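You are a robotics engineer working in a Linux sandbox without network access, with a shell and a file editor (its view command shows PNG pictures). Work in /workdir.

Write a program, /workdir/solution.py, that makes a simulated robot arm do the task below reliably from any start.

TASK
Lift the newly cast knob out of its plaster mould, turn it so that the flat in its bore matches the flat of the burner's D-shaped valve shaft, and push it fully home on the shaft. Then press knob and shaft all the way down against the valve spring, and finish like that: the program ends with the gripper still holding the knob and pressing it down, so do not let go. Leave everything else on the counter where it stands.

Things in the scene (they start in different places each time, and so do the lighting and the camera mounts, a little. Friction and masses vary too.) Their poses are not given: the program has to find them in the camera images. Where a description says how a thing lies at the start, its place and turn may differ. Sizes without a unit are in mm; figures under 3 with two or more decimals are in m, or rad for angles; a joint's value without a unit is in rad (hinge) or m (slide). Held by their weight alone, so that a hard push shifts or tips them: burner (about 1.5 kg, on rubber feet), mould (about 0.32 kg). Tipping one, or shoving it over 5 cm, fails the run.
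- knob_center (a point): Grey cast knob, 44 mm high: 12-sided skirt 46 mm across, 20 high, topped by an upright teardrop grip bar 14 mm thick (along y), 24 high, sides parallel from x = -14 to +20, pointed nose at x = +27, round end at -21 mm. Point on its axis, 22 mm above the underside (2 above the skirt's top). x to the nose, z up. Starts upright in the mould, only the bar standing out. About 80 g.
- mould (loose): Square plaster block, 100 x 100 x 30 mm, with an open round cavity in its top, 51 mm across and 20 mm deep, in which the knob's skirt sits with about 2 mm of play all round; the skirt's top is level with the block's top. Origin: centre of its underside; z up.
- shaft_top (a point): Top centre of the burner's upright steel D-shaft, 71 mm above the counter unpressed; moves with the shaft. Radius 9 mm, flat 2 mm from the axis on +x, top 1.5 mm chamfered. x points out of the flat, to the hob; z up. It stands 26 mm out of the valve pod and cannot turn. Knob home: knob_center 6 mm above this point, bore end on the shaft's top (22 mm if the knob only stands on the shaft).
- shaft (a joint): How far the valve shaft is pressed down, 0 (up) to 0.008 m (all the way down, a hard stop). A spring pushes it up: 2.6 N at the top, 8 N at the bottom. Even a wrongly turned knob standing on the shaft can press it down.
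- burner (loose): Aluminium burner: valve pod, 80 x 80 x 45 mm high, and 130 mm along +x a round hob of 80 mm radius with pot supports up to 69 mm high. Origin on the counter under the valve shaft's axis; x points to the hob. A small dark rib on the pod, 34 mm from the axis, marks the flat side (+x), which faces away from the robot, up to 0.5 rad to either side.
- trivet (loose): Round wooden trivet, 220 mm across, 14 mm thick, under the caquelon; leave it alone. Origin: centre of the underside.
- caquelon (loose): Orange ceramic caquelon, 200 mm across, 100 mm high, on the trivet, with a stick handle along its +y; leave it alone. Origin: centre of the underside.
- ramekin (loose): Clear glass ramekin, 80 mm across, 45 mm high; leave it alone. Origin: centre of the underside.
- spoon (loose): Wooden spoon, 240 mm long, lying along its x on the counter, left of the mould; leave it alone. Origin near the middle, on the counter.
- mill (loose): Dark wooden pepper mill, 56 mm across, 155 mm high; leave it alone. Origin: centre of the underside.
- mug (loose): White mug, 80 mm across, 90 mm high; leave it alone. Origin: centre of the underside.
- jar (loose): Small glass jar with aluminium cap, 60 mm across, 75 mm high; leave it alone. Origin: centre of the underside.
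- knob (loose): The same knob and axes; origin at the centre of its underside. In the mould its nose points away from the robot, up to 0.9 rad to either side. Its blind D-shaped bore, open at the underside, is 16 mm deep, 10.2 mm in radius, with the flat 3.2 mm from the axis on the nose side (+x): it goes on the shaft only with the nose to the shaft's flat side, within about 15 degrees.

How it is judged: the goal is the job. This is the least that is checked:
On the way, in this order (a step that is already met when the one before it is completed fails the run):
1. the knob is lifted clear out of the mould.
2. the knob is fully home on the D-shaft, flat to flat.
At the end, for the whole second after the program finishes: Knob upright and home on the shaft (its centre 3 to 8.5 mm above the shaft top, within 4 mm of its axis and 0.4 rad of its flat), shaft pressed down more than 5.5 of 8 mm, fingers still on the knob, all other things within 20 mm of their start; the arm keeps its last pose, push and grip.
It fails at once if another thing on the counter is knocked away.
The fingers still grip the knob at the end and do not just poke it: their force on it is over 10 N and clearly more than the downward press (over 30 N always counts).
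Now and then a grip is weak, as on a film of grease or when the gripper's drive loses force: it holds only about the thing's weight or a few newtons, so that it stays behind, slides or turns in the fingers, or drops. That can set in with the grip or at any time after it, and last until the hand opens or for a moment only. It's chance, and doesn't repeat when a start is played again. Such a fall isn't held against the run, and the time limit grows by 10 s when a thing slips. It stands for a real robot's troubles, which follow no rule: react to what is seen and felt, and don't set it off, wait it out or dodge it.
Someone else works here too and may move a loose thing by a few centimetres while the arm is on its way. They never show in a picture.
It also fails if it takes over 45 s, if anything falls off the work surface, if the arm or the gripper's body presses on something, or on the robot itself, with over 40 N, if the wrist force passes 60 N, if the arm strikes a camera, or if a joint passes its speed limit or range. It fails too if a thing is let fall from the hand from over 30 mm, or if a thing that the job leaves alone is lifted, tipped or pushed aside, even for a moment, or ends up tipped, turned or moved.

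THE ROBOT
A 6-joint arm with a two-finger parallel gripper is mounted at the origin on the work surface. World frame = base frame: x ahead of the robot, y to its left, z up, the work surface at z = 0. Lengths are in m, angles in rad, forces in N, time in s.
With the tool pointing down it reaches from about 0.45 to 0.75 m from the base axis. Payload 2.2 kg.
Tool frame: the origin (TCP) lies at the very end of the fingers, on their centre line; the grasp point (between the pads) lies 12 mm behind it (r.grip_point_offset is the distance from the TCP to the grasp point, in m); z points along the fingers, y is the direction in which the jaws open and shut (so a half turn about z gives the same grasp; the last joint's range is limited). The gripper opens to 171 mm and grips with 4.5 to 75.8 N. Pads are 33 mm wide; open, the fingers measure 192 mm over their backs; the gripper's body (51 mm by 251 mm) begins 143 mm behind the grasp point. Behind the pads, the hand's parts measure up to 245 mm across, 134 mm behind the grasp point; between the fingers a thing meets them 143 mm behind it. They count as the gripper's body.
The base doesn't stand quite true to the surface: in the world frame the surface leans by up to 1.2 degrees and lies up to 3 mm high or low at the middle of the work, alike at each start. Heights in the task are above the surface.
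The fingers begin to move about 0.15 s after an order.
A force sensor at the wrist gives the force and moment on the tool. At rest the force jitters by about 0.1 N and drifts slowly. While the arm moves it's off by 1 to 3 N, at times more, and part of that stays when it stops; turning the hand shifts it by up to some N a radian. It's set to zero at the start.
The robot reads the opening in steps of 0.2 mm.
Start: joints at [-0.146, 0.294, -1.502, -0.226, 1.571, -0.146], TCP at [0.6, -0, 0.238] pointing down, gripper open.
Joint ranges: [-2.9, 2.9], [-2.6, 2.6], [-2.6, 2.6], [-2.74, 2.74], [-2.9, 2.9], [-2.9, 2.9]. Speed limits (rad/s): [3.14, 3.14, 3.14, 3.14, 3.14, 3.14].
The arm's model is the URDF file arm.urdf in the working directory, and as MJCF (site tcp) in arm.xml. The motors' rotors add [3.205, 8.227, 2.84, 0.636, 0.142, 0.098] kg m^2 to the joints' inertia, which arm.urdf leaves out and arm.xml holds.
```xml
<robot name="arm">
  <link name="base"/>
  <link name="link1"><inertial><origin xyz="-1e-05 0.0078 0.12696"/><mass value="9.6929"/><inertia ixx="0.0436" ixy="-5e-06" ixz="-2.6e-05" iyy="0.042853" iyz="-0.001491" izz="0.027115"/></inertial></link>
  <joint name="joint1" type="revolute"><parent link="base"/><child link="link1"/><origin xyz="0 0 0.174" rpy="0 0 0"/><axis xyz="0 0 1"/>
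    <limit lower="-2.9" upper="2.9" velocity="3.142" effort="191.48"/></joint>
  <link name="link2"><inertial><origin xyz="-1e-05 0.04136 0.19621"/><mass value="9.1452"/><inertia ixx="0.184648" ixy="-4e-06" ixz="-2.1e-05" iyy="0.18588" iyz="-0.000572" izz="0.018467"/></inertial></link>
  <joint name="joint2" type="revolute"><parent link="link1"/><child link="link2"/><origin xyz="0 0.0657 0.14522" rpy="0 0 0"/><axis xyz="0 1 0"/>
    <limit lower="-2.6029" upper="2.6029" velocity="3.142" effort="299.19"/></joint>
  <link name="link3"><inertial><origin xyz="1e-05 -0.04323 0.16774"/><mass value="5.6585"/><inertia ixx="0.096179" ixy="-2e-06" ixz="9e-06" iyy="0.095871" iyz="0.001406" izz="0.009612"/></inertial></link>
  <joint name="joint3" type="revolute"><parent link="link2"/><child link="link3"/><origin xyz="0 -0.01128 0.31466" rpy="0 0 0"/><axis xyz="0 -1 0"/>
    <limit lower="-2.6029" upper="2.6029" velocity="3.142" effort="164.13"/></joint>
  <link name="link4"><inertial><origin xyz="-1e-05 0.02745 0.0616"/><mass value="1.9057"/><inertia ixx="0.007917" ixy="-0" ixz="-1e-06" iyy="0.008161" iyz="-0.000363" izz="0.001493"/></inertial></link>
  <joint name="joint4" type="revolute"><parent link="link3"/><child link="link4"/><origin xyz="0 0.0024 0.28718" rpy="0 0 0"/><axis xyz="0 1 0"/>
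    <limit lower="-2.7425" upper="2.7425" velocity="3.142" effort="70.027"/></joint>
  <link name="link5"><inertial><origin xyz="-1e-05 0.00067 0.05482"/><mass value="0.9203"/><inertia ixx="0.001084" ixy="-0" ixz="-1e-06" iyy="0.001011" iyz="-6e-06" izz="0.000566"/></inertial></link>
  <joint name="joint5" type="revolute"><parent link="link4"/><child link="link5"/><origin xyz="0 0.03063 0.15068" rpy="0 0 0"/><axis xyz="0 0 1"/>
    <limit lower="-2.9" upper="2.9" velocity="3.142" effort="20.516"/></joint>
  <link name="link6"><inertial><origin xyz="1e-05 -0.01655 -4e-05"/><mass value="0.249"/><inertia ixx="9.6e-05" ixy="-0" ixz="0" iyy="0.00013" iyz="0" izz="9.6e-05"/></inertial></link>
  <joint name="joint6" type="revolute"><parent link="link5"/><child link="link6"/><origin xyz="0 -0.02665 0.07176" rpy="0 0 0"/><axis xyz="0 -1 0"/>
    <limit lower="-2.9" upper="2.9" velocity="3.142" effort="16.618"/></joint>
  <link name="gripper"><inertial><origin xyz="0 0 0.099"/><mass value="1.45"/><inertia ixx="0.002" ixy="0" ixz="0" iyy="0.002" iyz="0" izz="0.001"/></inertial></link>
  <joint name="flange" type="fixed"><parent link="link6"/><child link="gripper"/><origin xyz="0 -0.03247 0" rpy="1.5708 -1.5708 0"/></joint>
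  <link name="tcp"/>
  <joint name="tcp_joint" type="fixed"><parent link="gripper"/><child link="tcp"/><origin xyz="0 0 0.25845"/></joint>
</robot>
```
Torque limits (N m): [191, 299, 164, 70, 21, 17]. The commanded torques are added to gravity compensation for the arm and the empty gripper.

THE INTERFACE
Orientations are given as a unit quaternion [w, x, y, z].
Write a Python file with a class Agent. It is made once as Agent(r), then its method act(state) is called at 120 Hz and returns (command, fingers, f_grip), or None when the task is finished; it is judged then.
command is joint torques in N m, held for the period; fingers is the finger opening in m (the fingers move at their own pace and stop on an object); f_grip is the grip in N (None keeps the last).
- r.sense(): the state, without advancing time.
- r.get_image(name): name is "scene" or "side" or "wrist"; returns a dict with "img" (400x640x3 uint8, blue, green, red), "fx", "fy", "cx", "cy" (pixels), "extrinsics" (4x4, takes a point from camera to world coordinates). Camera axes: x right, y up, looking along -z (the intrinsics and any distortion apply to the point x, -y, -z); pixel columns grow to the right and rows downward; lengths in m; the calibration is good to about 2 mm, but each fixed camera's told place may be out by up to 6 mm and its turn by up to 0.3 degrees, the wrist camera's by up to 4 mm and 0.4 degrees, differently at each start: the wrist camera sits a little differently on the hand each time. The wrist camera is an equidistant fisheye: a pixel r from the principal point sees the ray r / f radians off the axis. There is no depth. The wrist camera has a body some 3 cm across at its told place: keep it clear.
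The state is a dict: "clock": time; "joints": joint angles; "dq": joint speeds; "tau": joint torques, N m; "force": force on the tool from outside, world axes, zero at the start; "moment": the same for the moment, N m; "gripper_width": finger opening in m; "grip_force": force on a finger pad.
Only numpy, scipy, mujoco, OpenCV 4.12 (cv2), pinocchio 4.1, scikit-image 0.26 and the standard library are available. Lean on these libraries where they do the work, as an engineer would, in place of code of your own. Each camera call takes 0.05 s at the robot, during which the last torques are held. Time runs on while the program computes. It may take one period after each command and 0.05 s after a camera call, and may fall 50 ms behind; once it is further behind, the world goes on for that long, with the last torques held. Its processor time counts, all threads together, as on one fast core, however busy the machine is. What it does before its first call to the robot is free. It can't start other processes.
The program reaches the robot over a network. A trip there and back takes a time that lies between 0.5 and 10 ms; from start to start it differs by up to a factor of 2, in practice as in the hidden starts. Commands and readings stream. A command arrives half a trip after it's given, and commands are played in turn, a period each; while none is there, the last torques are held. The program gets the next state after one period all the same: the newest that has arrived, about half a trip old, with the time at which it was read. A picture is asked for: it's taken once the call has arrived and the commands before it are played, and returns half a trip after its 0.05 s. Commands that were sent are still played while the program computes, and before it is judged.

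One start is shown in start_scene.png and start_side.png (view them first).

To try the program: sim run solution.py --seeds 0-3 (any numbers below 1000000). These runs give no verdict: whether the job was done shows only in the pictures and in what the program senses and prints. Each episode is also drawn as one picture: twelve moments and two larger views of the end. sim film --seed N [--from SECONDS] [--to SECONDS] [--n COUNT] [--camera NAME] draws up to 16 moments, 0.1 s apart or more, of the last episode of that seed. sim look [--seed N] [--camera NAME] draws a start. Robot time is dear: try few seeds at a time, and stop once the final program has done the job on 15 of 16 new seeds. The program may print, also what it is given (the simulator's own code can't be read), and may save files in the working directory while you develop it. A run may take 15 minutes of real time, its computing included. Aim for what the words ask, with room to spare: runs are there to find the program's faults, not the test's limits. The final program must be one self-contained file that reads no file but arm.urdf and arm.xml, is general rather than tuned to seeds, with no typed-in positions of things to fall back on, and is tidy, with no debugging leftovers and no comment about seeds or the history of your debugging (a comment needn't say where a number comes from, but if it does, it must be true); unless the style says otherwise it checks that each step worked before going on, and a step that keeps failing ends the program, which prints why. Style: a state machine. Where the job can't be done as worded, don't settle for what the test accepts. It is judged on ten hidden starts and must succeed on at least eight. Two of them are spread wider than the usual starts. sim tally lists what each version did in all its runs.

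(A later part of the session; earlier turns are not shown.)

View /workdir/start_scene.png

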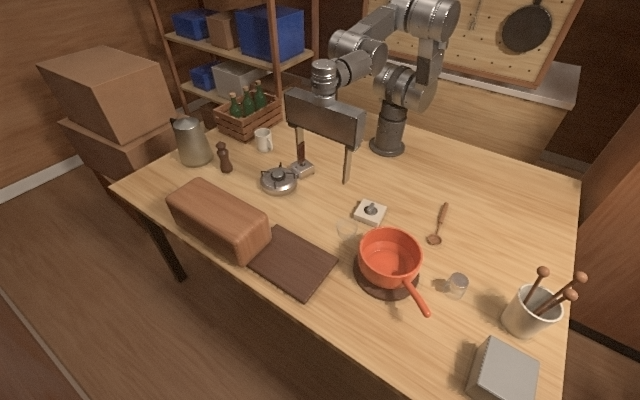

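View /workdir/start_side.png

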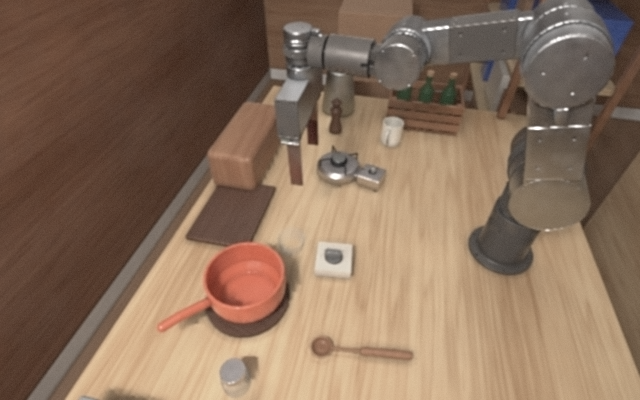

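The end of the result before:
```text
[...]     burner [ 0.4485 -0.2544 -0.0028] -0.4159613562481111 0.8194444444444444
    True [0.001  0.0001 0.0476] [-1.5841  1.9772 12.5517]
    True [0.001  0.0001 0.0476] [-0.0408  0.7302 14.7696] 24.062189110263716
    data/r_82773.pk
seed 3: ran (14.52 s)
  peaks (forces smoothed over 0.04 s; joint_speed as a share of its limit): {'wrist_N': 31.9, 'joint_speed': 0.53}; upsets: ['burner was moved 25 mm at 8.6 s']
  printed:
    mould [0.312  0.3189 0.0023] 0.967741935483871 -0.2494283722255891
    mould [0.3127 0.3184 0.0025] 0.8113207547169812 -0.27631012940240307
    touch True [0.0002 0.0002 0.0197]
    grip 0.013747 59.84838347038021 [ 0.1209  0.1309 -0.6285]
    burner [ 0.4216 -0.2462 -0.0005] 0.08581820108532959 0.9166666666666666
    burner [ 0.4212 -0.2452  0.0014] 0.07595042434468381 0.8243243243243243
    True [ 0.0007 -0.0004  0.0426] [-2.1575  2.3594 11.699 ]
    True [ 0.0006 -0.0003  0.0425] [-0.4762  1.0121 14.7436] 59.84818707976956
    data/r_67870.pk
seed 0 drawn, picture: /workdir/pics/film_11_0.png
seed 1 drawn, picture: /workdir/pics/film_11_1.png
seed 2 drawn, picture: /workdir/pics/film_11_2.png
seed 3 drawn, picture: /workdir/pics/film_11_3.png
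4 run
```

```bash
cd /workdir; python3 - <<'E'
import pickle,cv2,numpy as np
np.set_printoptions(precision=1,suppress=True,linewidth=170)
R=[]
for n in ('30320','d2e18','82773','67870'):
    P,L=pickle.load(open(f'data/r_{n}.pk','rb'))
    R.append(np.vstack([cv2.resize(P[k]['img'][150:310,210:370],None,fx=3,fy=3,interpolation=cv2.INTER_CUBIC) for k in (5,7,8,9)]))
    if n in('82773','67870'):
        l=L[L[:,0]>P[8]['t']]; print(np.c_[l[:,0],(l[:,1:4]-[*l[0,1:3],0])*1e3,(l[:,4:7]-l[:,1:4])*1e3,l[:,7:10],l[:,10]*1e3,l[:,11]][::7])
cv2.imwrite('m.png',np.hstack(R))
E
```

View /workdir/m.png

View /workdir/pics/film_11_3.png

```text
[[ 9.5  0.   0.  93.2  0.1  0.  -0.1 -0.   0.3 -1.4 14.  24.1]
 [ 9.5  0.1 -0.1 93.3 -0.   0.1 -0.2 -0.1  0.1 -1.3 14.  24.1]
 [ 9.6  0.2 -0.2 93.3 -0.   0.2 -0.1 -0.2  0.  -1.2 14.  24.1]
 [ 9.6  0.5 -0.4 92.9 -0.4  0.4 -0.6  0.  -0.   1.2 14.  24.1]
 [ 9.7  0.1 -0.2 91.   0.   0.2  0.1  0.5 -0.  -0.1 14.  24.1]
 [ 9.8  0.2 -0.  89.8 -0.   0.   0.1  0.2  0.2 -0.5 14.  24.1]
 [ 9.8  0.4 -0.3 88.9 -0.3  0.3 -0.3  0.2  0.1 -0.1 14.  24.1]
 [ 9.9  0.3 -0.2 87.6 -0.2  0.2 -0.2  0.2  0.2 -0.3 14.  24.1]
 [ 9.9  0.2 -0.1 86.3 -0.1  0.1 -0.2  0.  -0.  -0.5 14.  24.1]
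 [10.   0.2 -0.1 85.  -0.1  0.1 -0.2  0.1  0.  -0.1 14.  24.1]
 [10.1  0.2 -0.1 83.9 -0.1  0.1 -0.2  0.1  0.5  0.3 14.  24.1]
 [10.1  0.2 -0.1 82.7 -0.1  0.1 -0.2  0.4  0.1 -0.2 14.  24.1]
 [10.2  0.2 -0.  81.4 -0.1  0.  -0.2  0.3  0.1 -0.2 14.  24.1]
 [10.2  0.2  0.  80.1 -0.1 -0.  -0.2  0.2  0.1 -0.2 14.  24.1]
 [10.3  0.2  0.  78.9 -0.1  0.  -0.2  0.2  0.1 -0.2 14.  24.1]
 [10.3  0.2  0.  77.7 -0.1 -0.  -0.2  0.4  0.2 -0.2 14.  24.1]
 [10.4  0.2  0.1 76.4 -0.  -0.1 -0.1 -0.   0.3 -0.1 14.  24.1]
 [10.5  0.2  0.  75.2 -0.1 -0.  -0.2  0.2  0.2 -0.1 14.  24.1]
 [10.5  0.2  0.  74.  -0.1 -0.  -0.2  0.1  0.3 -0.1 14.  24.1]
 [10.6  0.2  0.1 72.7 -0.  -0.  -0.2  0.2  0.2 -0.3 14.  24.1]
 [10.6  0.2  0.  71.5 -0.1 -0.  -0.2  0.1  0.4  0.5 14.  24.1]
 [10.7  0.6 -0.2 70.8 -0.5  0.2 -0.6  0.3  1.   2.2 14.  24.1]
 [10.8  0.7 -0.3 69.9 -0.6  0.3 -0.7  0.4  0.9  2.7 14.  24.1]
 [10.8  0.8 -0.3 68.9 -0.6  0.3 -0.7  0.4  0.4  3.2 14.  24.1]
 [10.9  0.7 -0.2 67.9 -0.6  0.2 -0.6  0.2  0.1  3.3 14.  24.4]
 [10.9  0.7 -0.2 67.  -0.6  0.2 -0.6  0.3  0.1  3.9 14.  24.1]
 [11.   0.7 -0.2 66.1 -0.5  0.2 -0.6  0.3  0.4  4.3 14.  24.2]
 [11.   0.6 -0.2 65.2 -0.5  0.2 -0.5  0.   0.4  4.9 14.  24.1]
 [11.1  0.6 -0.2 64.4 -0.5  0.2 -0.5 -0.   0.7  5.4 14.  24.2]
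 [11.2  0.6 -0.2 63.7 -0.5  0.2 -0.5 -0.1  1.   5.9 14.  24.3]
 [11.2  0.7 -0.1 63.  -0.5  0.1 -0.5 -0.1  0.9  6.5 14.  24.2]
 [11.3  0.7 -0.1 62.4 -0.5  0.1 -0.5 -0.3  1.1  7.  14.  24.1]
 [11.3  0.7 -0.1 61.8 -0.5  0.2 -0.5 -0.7  1.1  8.1 14.  25.8]
 [11.4  0.9 -0.3 61.8 -0.8  0.3 -0.9 -1.5  1.7 10.7 14.  24.4]
 [11.4  1.  -0.3 61.8 -0.9  0.4 -1.  -1.6  2.  12.6 14.  24.4]
 [11.5  1.  -0.3 61.7 -0.9  0.4 -1.  -1.5  1.8 13.5 14.  24.2]
 [11.6  1.  -0.3 61.7 -0.9  0.5 -1.  -1.3  1.7 14.  14.  24.1]
 [11.6  1.  -0.3 61.7 -0.9  0.5 -1.  -1.   1.6 14.4 14.  24.2]
 [11.7  1.  -0.3 61.7 -0.9  0.5 -1.  -0.9  1.3 14.6 14.  24.2]
 [11.7  1.  -0.3 61.7 -0.9  0.5 -0.9 -0.6  1.1 14.6 14.  24.1]
 [11.8  1.  -0.3 61.7 -0.9  0.5 -0.9 -0.5  1.2 14.7 14.  24.1]
 [11.9  1.  -0.3 61.7 -0.9  0.5 -0.8 -0.2  1.  14.8 14.  24.1]
 [11.9  1.  -0.3 61.7 -0.9  0.5 -0.7 -0.1  0.9 14.8 14.  24.1]]
[[ 10.5   0.    0.  100.1   0.2   0.   -0.1  -0.4   0.2  -1.3  13.7  59.8]
 [ 10.6   0.1   0.  100.1   0.1  -0.   -0.1  -0.3   0.1  -0.9  13.7  59.8]
 [ 10.6   0.1   0.3  99.9   0.1  -0.2   0.1  -0.2   0.2  -1.3  13.7  59.8]
 [ 10.7   0.5  -0.   99.7  -0.3   0.1  -0.5  -0.2  -0.3   0.9  13.7  59.8]
 [ 10.7   0.2   0.1  97.8   0.   -0.1   0.2   0.6  -0.5  -0.4  13.7  59.8]
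 [ 10.8   0.3   0.2  96.5  -0.1  -0.2   0.1   0.    0.   -0.5  13.7  59.8]
 [ 10.8   0.6  -0.1  95.7  -0.4   0.1  -0.3   0.2  -0.1   0.3  13.7  59.8]
 [ 10.9   0.6  -0.1  94.6  -0.4   0.1  -0.3   0.2  -0.3   0.3  13.7  59.8]
 [ 11.    0.4   0.1  93.2  -0.2  -0.1  -0.2   0.1  -0.1  -0.   13.7  59.8]
 [ 11.    0.4   0.1  92.   -0.2  -0.1  -0.2   0.4  -0.3   0.   13.7  59.8]
 [ 11.1   0.4   0.1  90.8  -0.2  -0.1  -0.2   0.3  -0.1  -0.1  13.7  59.8]
 [ 11.1   0.3   0.1  89.5  -0.1  -0.1  -0.2   0.4  -0.2  -0.1  13.7  59.8]
 [ 11.2   0.4   0.1  88.3  -0.2  -0.1  -0.2   0.3   0.1   0.   13.7  59.8]
 [ 11.3   0.4   0.1  87.1  -0.2  -0.1  -0.2   0.   -0.2   0.   13.7  59.8]
 [ 11.3   0.4   0.1  85.9  -0.2  -0.1  -0.2   0.   -0.3  -0.3  13.7  59.8]
 [ 11.4   0.3   0.2  84.6  -0.1  -0.2  -0.1   0.2  -0.    0.1  13.7  59.8]
 [ 11.4   0.4   0.2  83.4  -0.2  -0.2  -0.2   0.1  -0.2  -0.1  13.7  59.8]
 [ 11.5   0.4   0.1  82.2  -0.2  -0.1  -0.2  -0.2  -0.2  -0.2  13.7  59.8]
 [ 11.6   0.3   0.2  80.9  -0.1  -0.2  -0.1   0.1  -0.2   0.   13.7  59.8]
 [ 11.6   0.3   0.2  79.7  -0.1  -0.2  -0.2   0.1  -0.1   0.   13.7  59.8]
 [ 11.7   0.4   0.2  78.5  -0.2  -0.1  -0.2   0.3  -0.3   0.1  13.7  59.8]
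 [ 11.7   0.4   0.2  77.3  -0.2  -0.2  -0.2   0.1  -0.2   0.   13.7  59.8]
 [ 11.8   0.4   0.2  76.   -0.2  -0.2  -0.2   0.   -0.4  -0.1  13.7  59.8]
 [ 11.8   0.4   0.2  74.8  -0.2  -0.2  -0.2   0.1  -0.2  -0.3  13.7  59.8]
 [ 11.9   0.4   0.2  73.5  -0.1  -0.2  -0.2   0.6  -0.1  -0.1  13.7  59.8]
 [ 12.    0.4   0.2  72.3  -0.2  -0.1  -0.2   0.6   0.2  -0.1  13.7  59.8]
 [ 12.    0.5   0.1  71.3  -0.3  -0.1  -0.3   0.    0.2   1.3  13.7  59.8]
 [ 12.1   0.8  -0.2  70.5  -0.5   0.2  -0.6  -0.3  -0.1   2.6  13.7  59.8]
 [ 12.1   0.7  -0.1  69.5  -0.5   0.1  -0.6  -0.    0.2   3.2  13.7  59.8]
 [ 12.2   0.8  -0.1  68.6  -0.6   0.2  -0.6  -0.3   0.3   3.9  13.7  59.8]
 [ 12.2   0.8  -0.1  67.7  -0.6   0.1  -0.6  -0.5   0.4   4.6  13.7  59.8]
 [ 12.3   0.8  -0.1  66.9  -0.6   0.1  -0.5  -0.6   0.6   5.1  13.7  59.8]
 [ 12.4   0.8  -0.1  66.2  -0.6   0.1  -0.5  -0.6   0.6   5.5  13.7  59.8]
 [ 12.4   0.8  -0.1  65.4  -0.6   0.1  -0.5  -0.6   0.6   6.1  13.7  59.8]
 [ 12.5   0.8  -0.1  64.8  -0.6   0.1  -0.5  -0.8   0.8   6.3  13.7  59.8]
 [ 12.5   0.8  -0.1  64.1  -0.6   0.1  -0.5  -0.8   1.1   6.8  13.7  59.8]
 [ 12.6   0.8  -0.2  63.6  -0.6   0.2  -0.5  -1.4   1.9   9.3  13.7  59.9]
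 [ 12.7   0.9  -0.2  63.6  -0.7   0.4  -0.8  -2.2   2.4  11.4  13.7  59.8]
 [ 12.7   0.9  -0.3  63.6  -0.8   0.5  -0.9  -2.4   2.6  13.2  13.7  59.8]
 [ 12.8   0.8  -0.2  63.6  -0.8   0.5  -1.   -1.8   2.   13.5  13.7  59.8]
 [ 12.8   0.8  -0.2  63.5  -0.9   0.6  -1.   -1.6   1.8  14.   13.7  59.8]
 [ 12.9   0.8  -0.2  63.5  -0.9   0.6  -1.   -1.3   1.6  14.2  13.7  59.8]
 [ 12.9   0.8  -0.2  63.5  -0.9   0.6  -0.9  -1.2   1.6  14.4  13.7  59.8]
 [ 13.    0.8  -0.2  63.5  -0.9   0.6  -0.9  -1.    1.4  14.6  13.7  59.8]
 [ 13.1   0.8  -0.2  63.5  -0.8   0.6  -0.8  -0.8   1.3  14.6  13.7  59.8]
 [ 13.1   0.8  -0.2  63.5  -0.8   0.6  -0.8  -0.7   1.1  14.7  13.7  59.8]]
```

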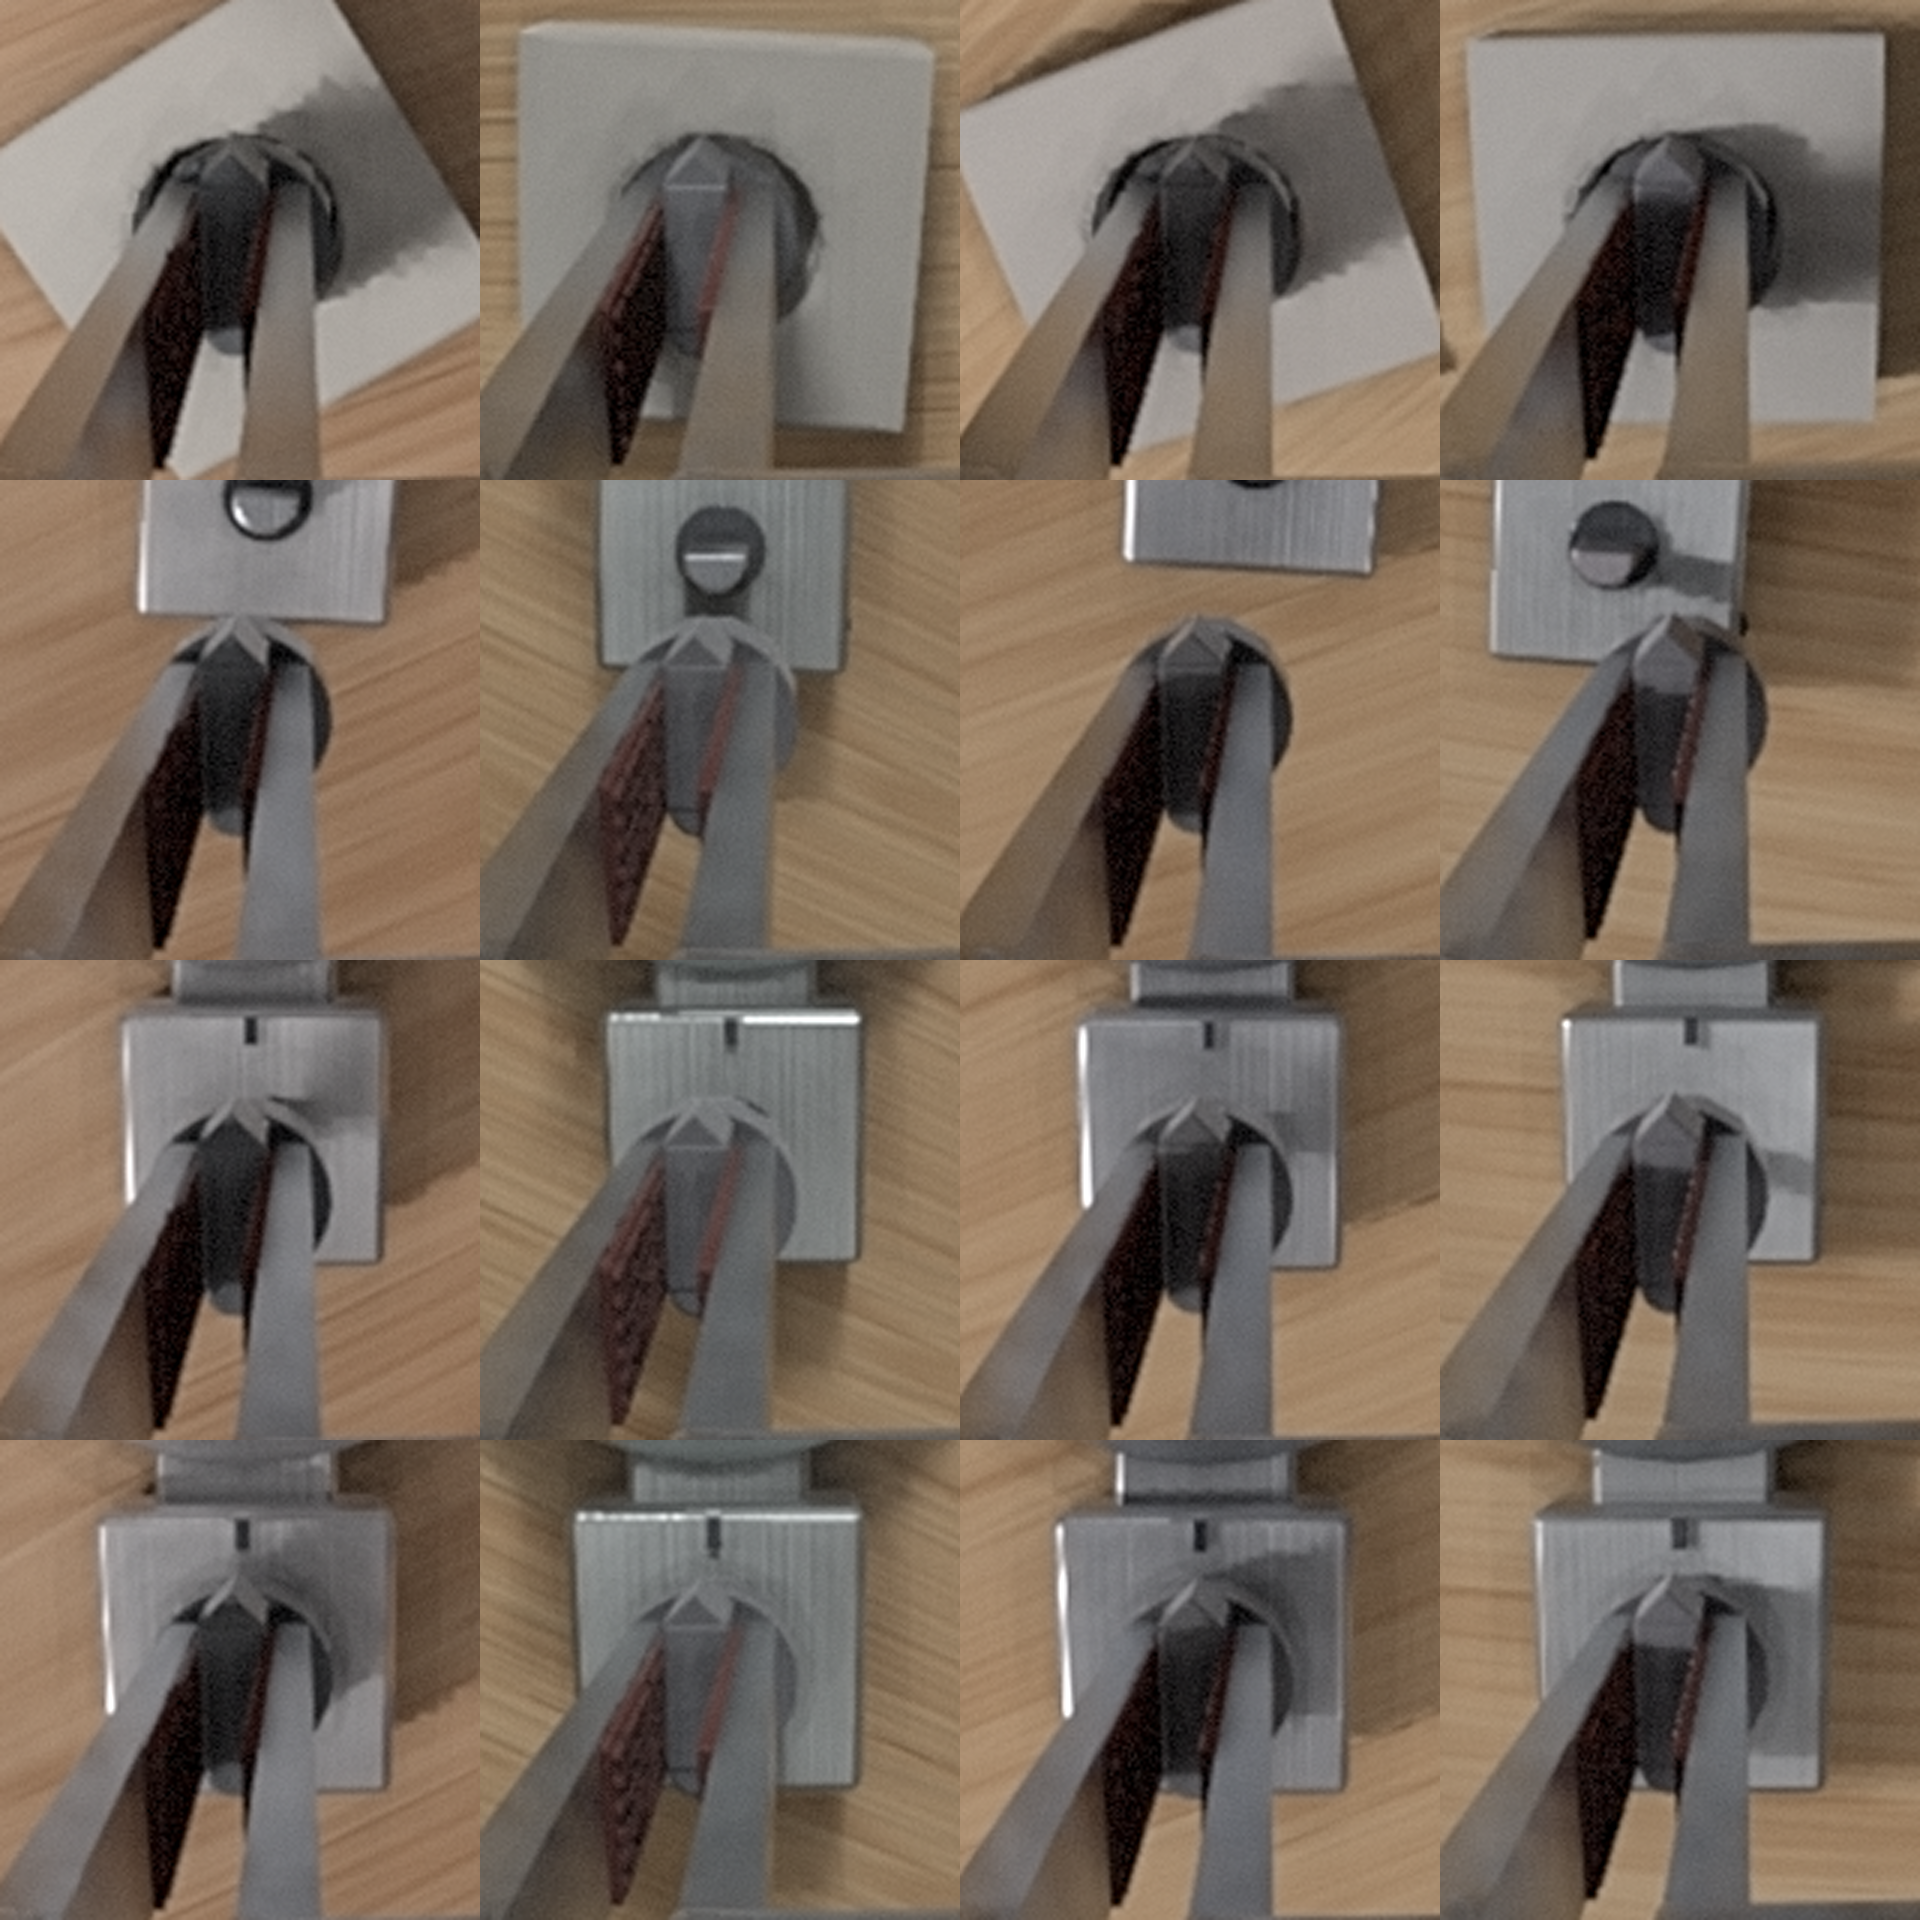

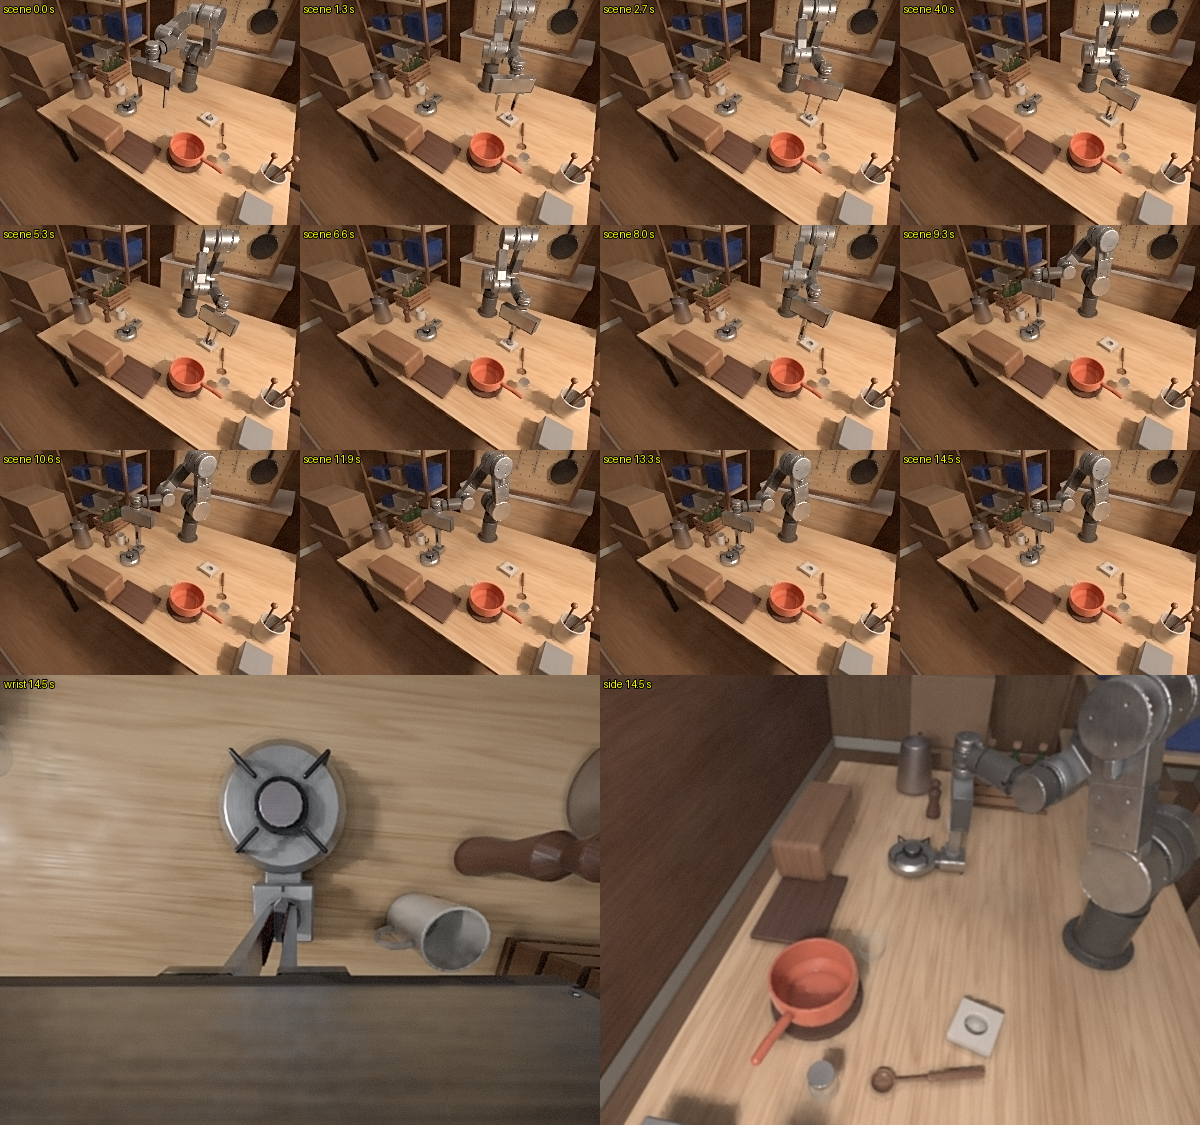

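```bash
cd /workdir; python3 - <<'E'
import pickle,cv2,numpy as np
np.set_printoptions(precision=1,suppress=True,linewidth=170)
for n in ('82773','67870'):
    P,L=pickle.load(open(f'data/r_{n}.pk','rb')); print([p['t'] for p in P])
    f=np.linalg.norm(L[:,7:10],axis=1); i=f.argmax()
    sh=lambda l: print(np.c_[l[:,0],(l[:,1:4]-[*l[0,1:3],0])*1e3,(l[:,4:7]-l[:,1:4])*1e3,l[:,7:10],l[:,10]*1e3,l[:,11]])
    sh(L[i-24:i+40:3])
    j=np.where((L[:,0]>P[5]['t'])&(L[:,11]<55))[0]
    if len(j): sh(L[j[0]-6:j[0]+60:3])
E
```

```text
[0.0083, 0.0083, 1.4833, 2.9167, 4.7833, 5.6583, 6.7667, 8.6917, 9.4, 11.95]
[[11.7  0.   0.  61.7 -0.9  0.5 -0.9 -0.6  1.2 14.7 14.  24.1]
 [11.8  0.  -0.  61.7 -0.9  0.5 -0.9 -0.6  1.1 14.6 14.  24.1]
 [11.8 -0.  -0.  61.7 -0.9  0.5 -0.9 -0.5  1.2 14.7 14.  24.1]
 [11.8  0.  -0.  61.7 -0.9  0.5 -0.9 -0.5  1.2 14.7 14.  24.1]
 [11.8 -0.   0.  61.7 -0.9  0.5 -0.8 -0.4  1.  14.7 14.  24.1]
 [11.8 -0.  -0.  61.7 -0.9  0.5 -0.8 -0.3  1.  14.7 14.  24.1]
 [11.9 -0.  -0.  61.7 -0.9  0.5 -0.8 -0.1  1.  14.8 14.  24.1]
 [11.9 -0.   0.  61.7 -0.9  0.5 -0.7 -0.1  0.8 14.7 14.  24.1]
 [11.9 -0.   0.  61.7 -0.9  0.5 -0.7 -0.1  0.8 14.8 14.  24.1]
 [11.9 -0.   0.  61.7 -0.9  0.5 -0.7 -0.   0.7 14.8 14.  24.1]]
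[[   7.7    0.     0.   110.2   -0.7   -3.9    0.     0.7   -0.5   -2.2   13.7   59.9]
 [   7.8   -2.5  -11.7  110.2   -0.8   -3.8    0.    -0.1   -0.1   -2.2   13.7   59.9]
 [   7.8   -5.3  -23.1  110.3   -0.9   -3.8    0.    -0.2    0.    -2.1   13.7   45.5]
 [   7.8   -8.3  -34.3  110.4   -0.9   -3.7    0.1   -0.5   -0.6   -1.    14.    30. ]
 [   7.8  -11.5  -45.2  110.4   -1.    -3.6    0.1   -0.6   -1.9   -1.5   14.    26. ]
 [   7.9  -14.9  -55.8  110.5   -1.    -3.5    0.1   -0.9   -1.7   -1.4   14.    24.7]
 [   7.9  -18.5  -66.1  110.5   -1.    -3.3    0.1   -0.6   -1.9   -1.    14.    24.3]
 [   7.9  -22.2  -75.9  110.6   -1.    -3.2    0.1   -0.7   -1.8   -1.    14.    24.1]
 [   7.9  -25.9  -85.3  110.7   -1.    -3.1    0.1   -0.8   -1.4   -1.1   14.    24.1]
 [   8.   -29.8  -94.4  110.7   -1.    -2.9    0.1   -0.5   -1.5   -1.1   14.    24.1]
 [   8.   -33.6 -102.9  110.8   -1.    -2.8    0.1   -0.8   -0.8   -0.8   14.    24.1]
 [   8.   -37.5 -111.   110.8   -1.    -2.6    0.2   -0.4   -0.9   -0.5   14.    24.1]
 [   8.   -41.3 -118.6  110.9   -1.    -2.4    0.2   -0.5   -0.6   -0.8   14.    24.1]
 [   8.1  -45.  -125.8  110.9   -0.9   -2.3    0.2   -0.7   -0.6   -0.4   14.    24.1]
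 [   8.1  -48.6 -132.4  111.    -0.9   -2.1    0.2   -0.7   -0.7   -0.2   14.    24.1]
 [   8.1  -52.  -138.6  111.    -0.8   -1.9    0.2    0.1   -0.9    0.1   14.    24.1]
 [   8.1  -55.3 -144.2  111.1   -0.7   -1.8    0.2   -0.2   -1.    -0.4   14.    24.1]
 [   8.2  -58.5 -149.4  111.1   -0.7   -1.6    0.2   -0.2   -1.6   -0.8   14.    24.1]
 [   8.2  -61.4 -154.1  111.1   -0.6   -1.4    0.2   -0.3   -1.6   -0.9   14.    24.1]
 [   8.2  -64.1 -158.3  111.2   -0.5   -1.3    0.2   -0.8   -1.4   -1.2   14.    24.1]
 [   8.2  -66.5 -162.1  111.2   -0.4   -1.1    0.2   -0.8   -1.1   -1.3   14.    24.1]
 [   8.3  -68.7 -165.5  111.3   -0.4   -0.9    0.1   -0.8   -0.9   -1.5   14.    24.1]]
[0.0083, 0.0083, 1.9833, 3.3333, 5.3667, 6.2417, 7.35, 9.8167, 10.4333, 13.175]
[[13.   0.   0.  63.5 -0.9  0.6 -0.9 -1.1  1.5 14.5 13.7 59.8]
 [13.   0.  -0.  63.5 -0.9  0.6 -0.9 -1.   1.5 14.6 13.7 59.8]
 [13.  -0.  -0.  63.5 -0.9  0.6 -0.9 -0.9  1.4 14.6 13.7 59.8]
 [13.1  0.  -0.  63.5 -0.9  0.6 -0.9 -0.8  1.3 14.7 13.7 59.8]
 [13.1 -0.  -0.  63.5 -0.8  0.6 -0.8 -0.8  1.3 14.6 13.7 59.8]
 [13.1 -0.  -0.  63.5 -0.8  0.6 -0.8 -0.7  1.2 14.7 13.7 59.8]
 [13.1 -0.  -0.  63.5 -0.8  0.6 -0.8 -0.7  1.1 14.7 13.7 59.8]
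 [13.2 -0.  -0.  63.5 -0.8  0.6 -0.8 -0.6  1.1 14.7 13.7 59.8]
 [13.2 -0.  -0.  63.5 -0.8  0.6 -0.7 -0.5  1.  14.7 13.7 59.8]]
```

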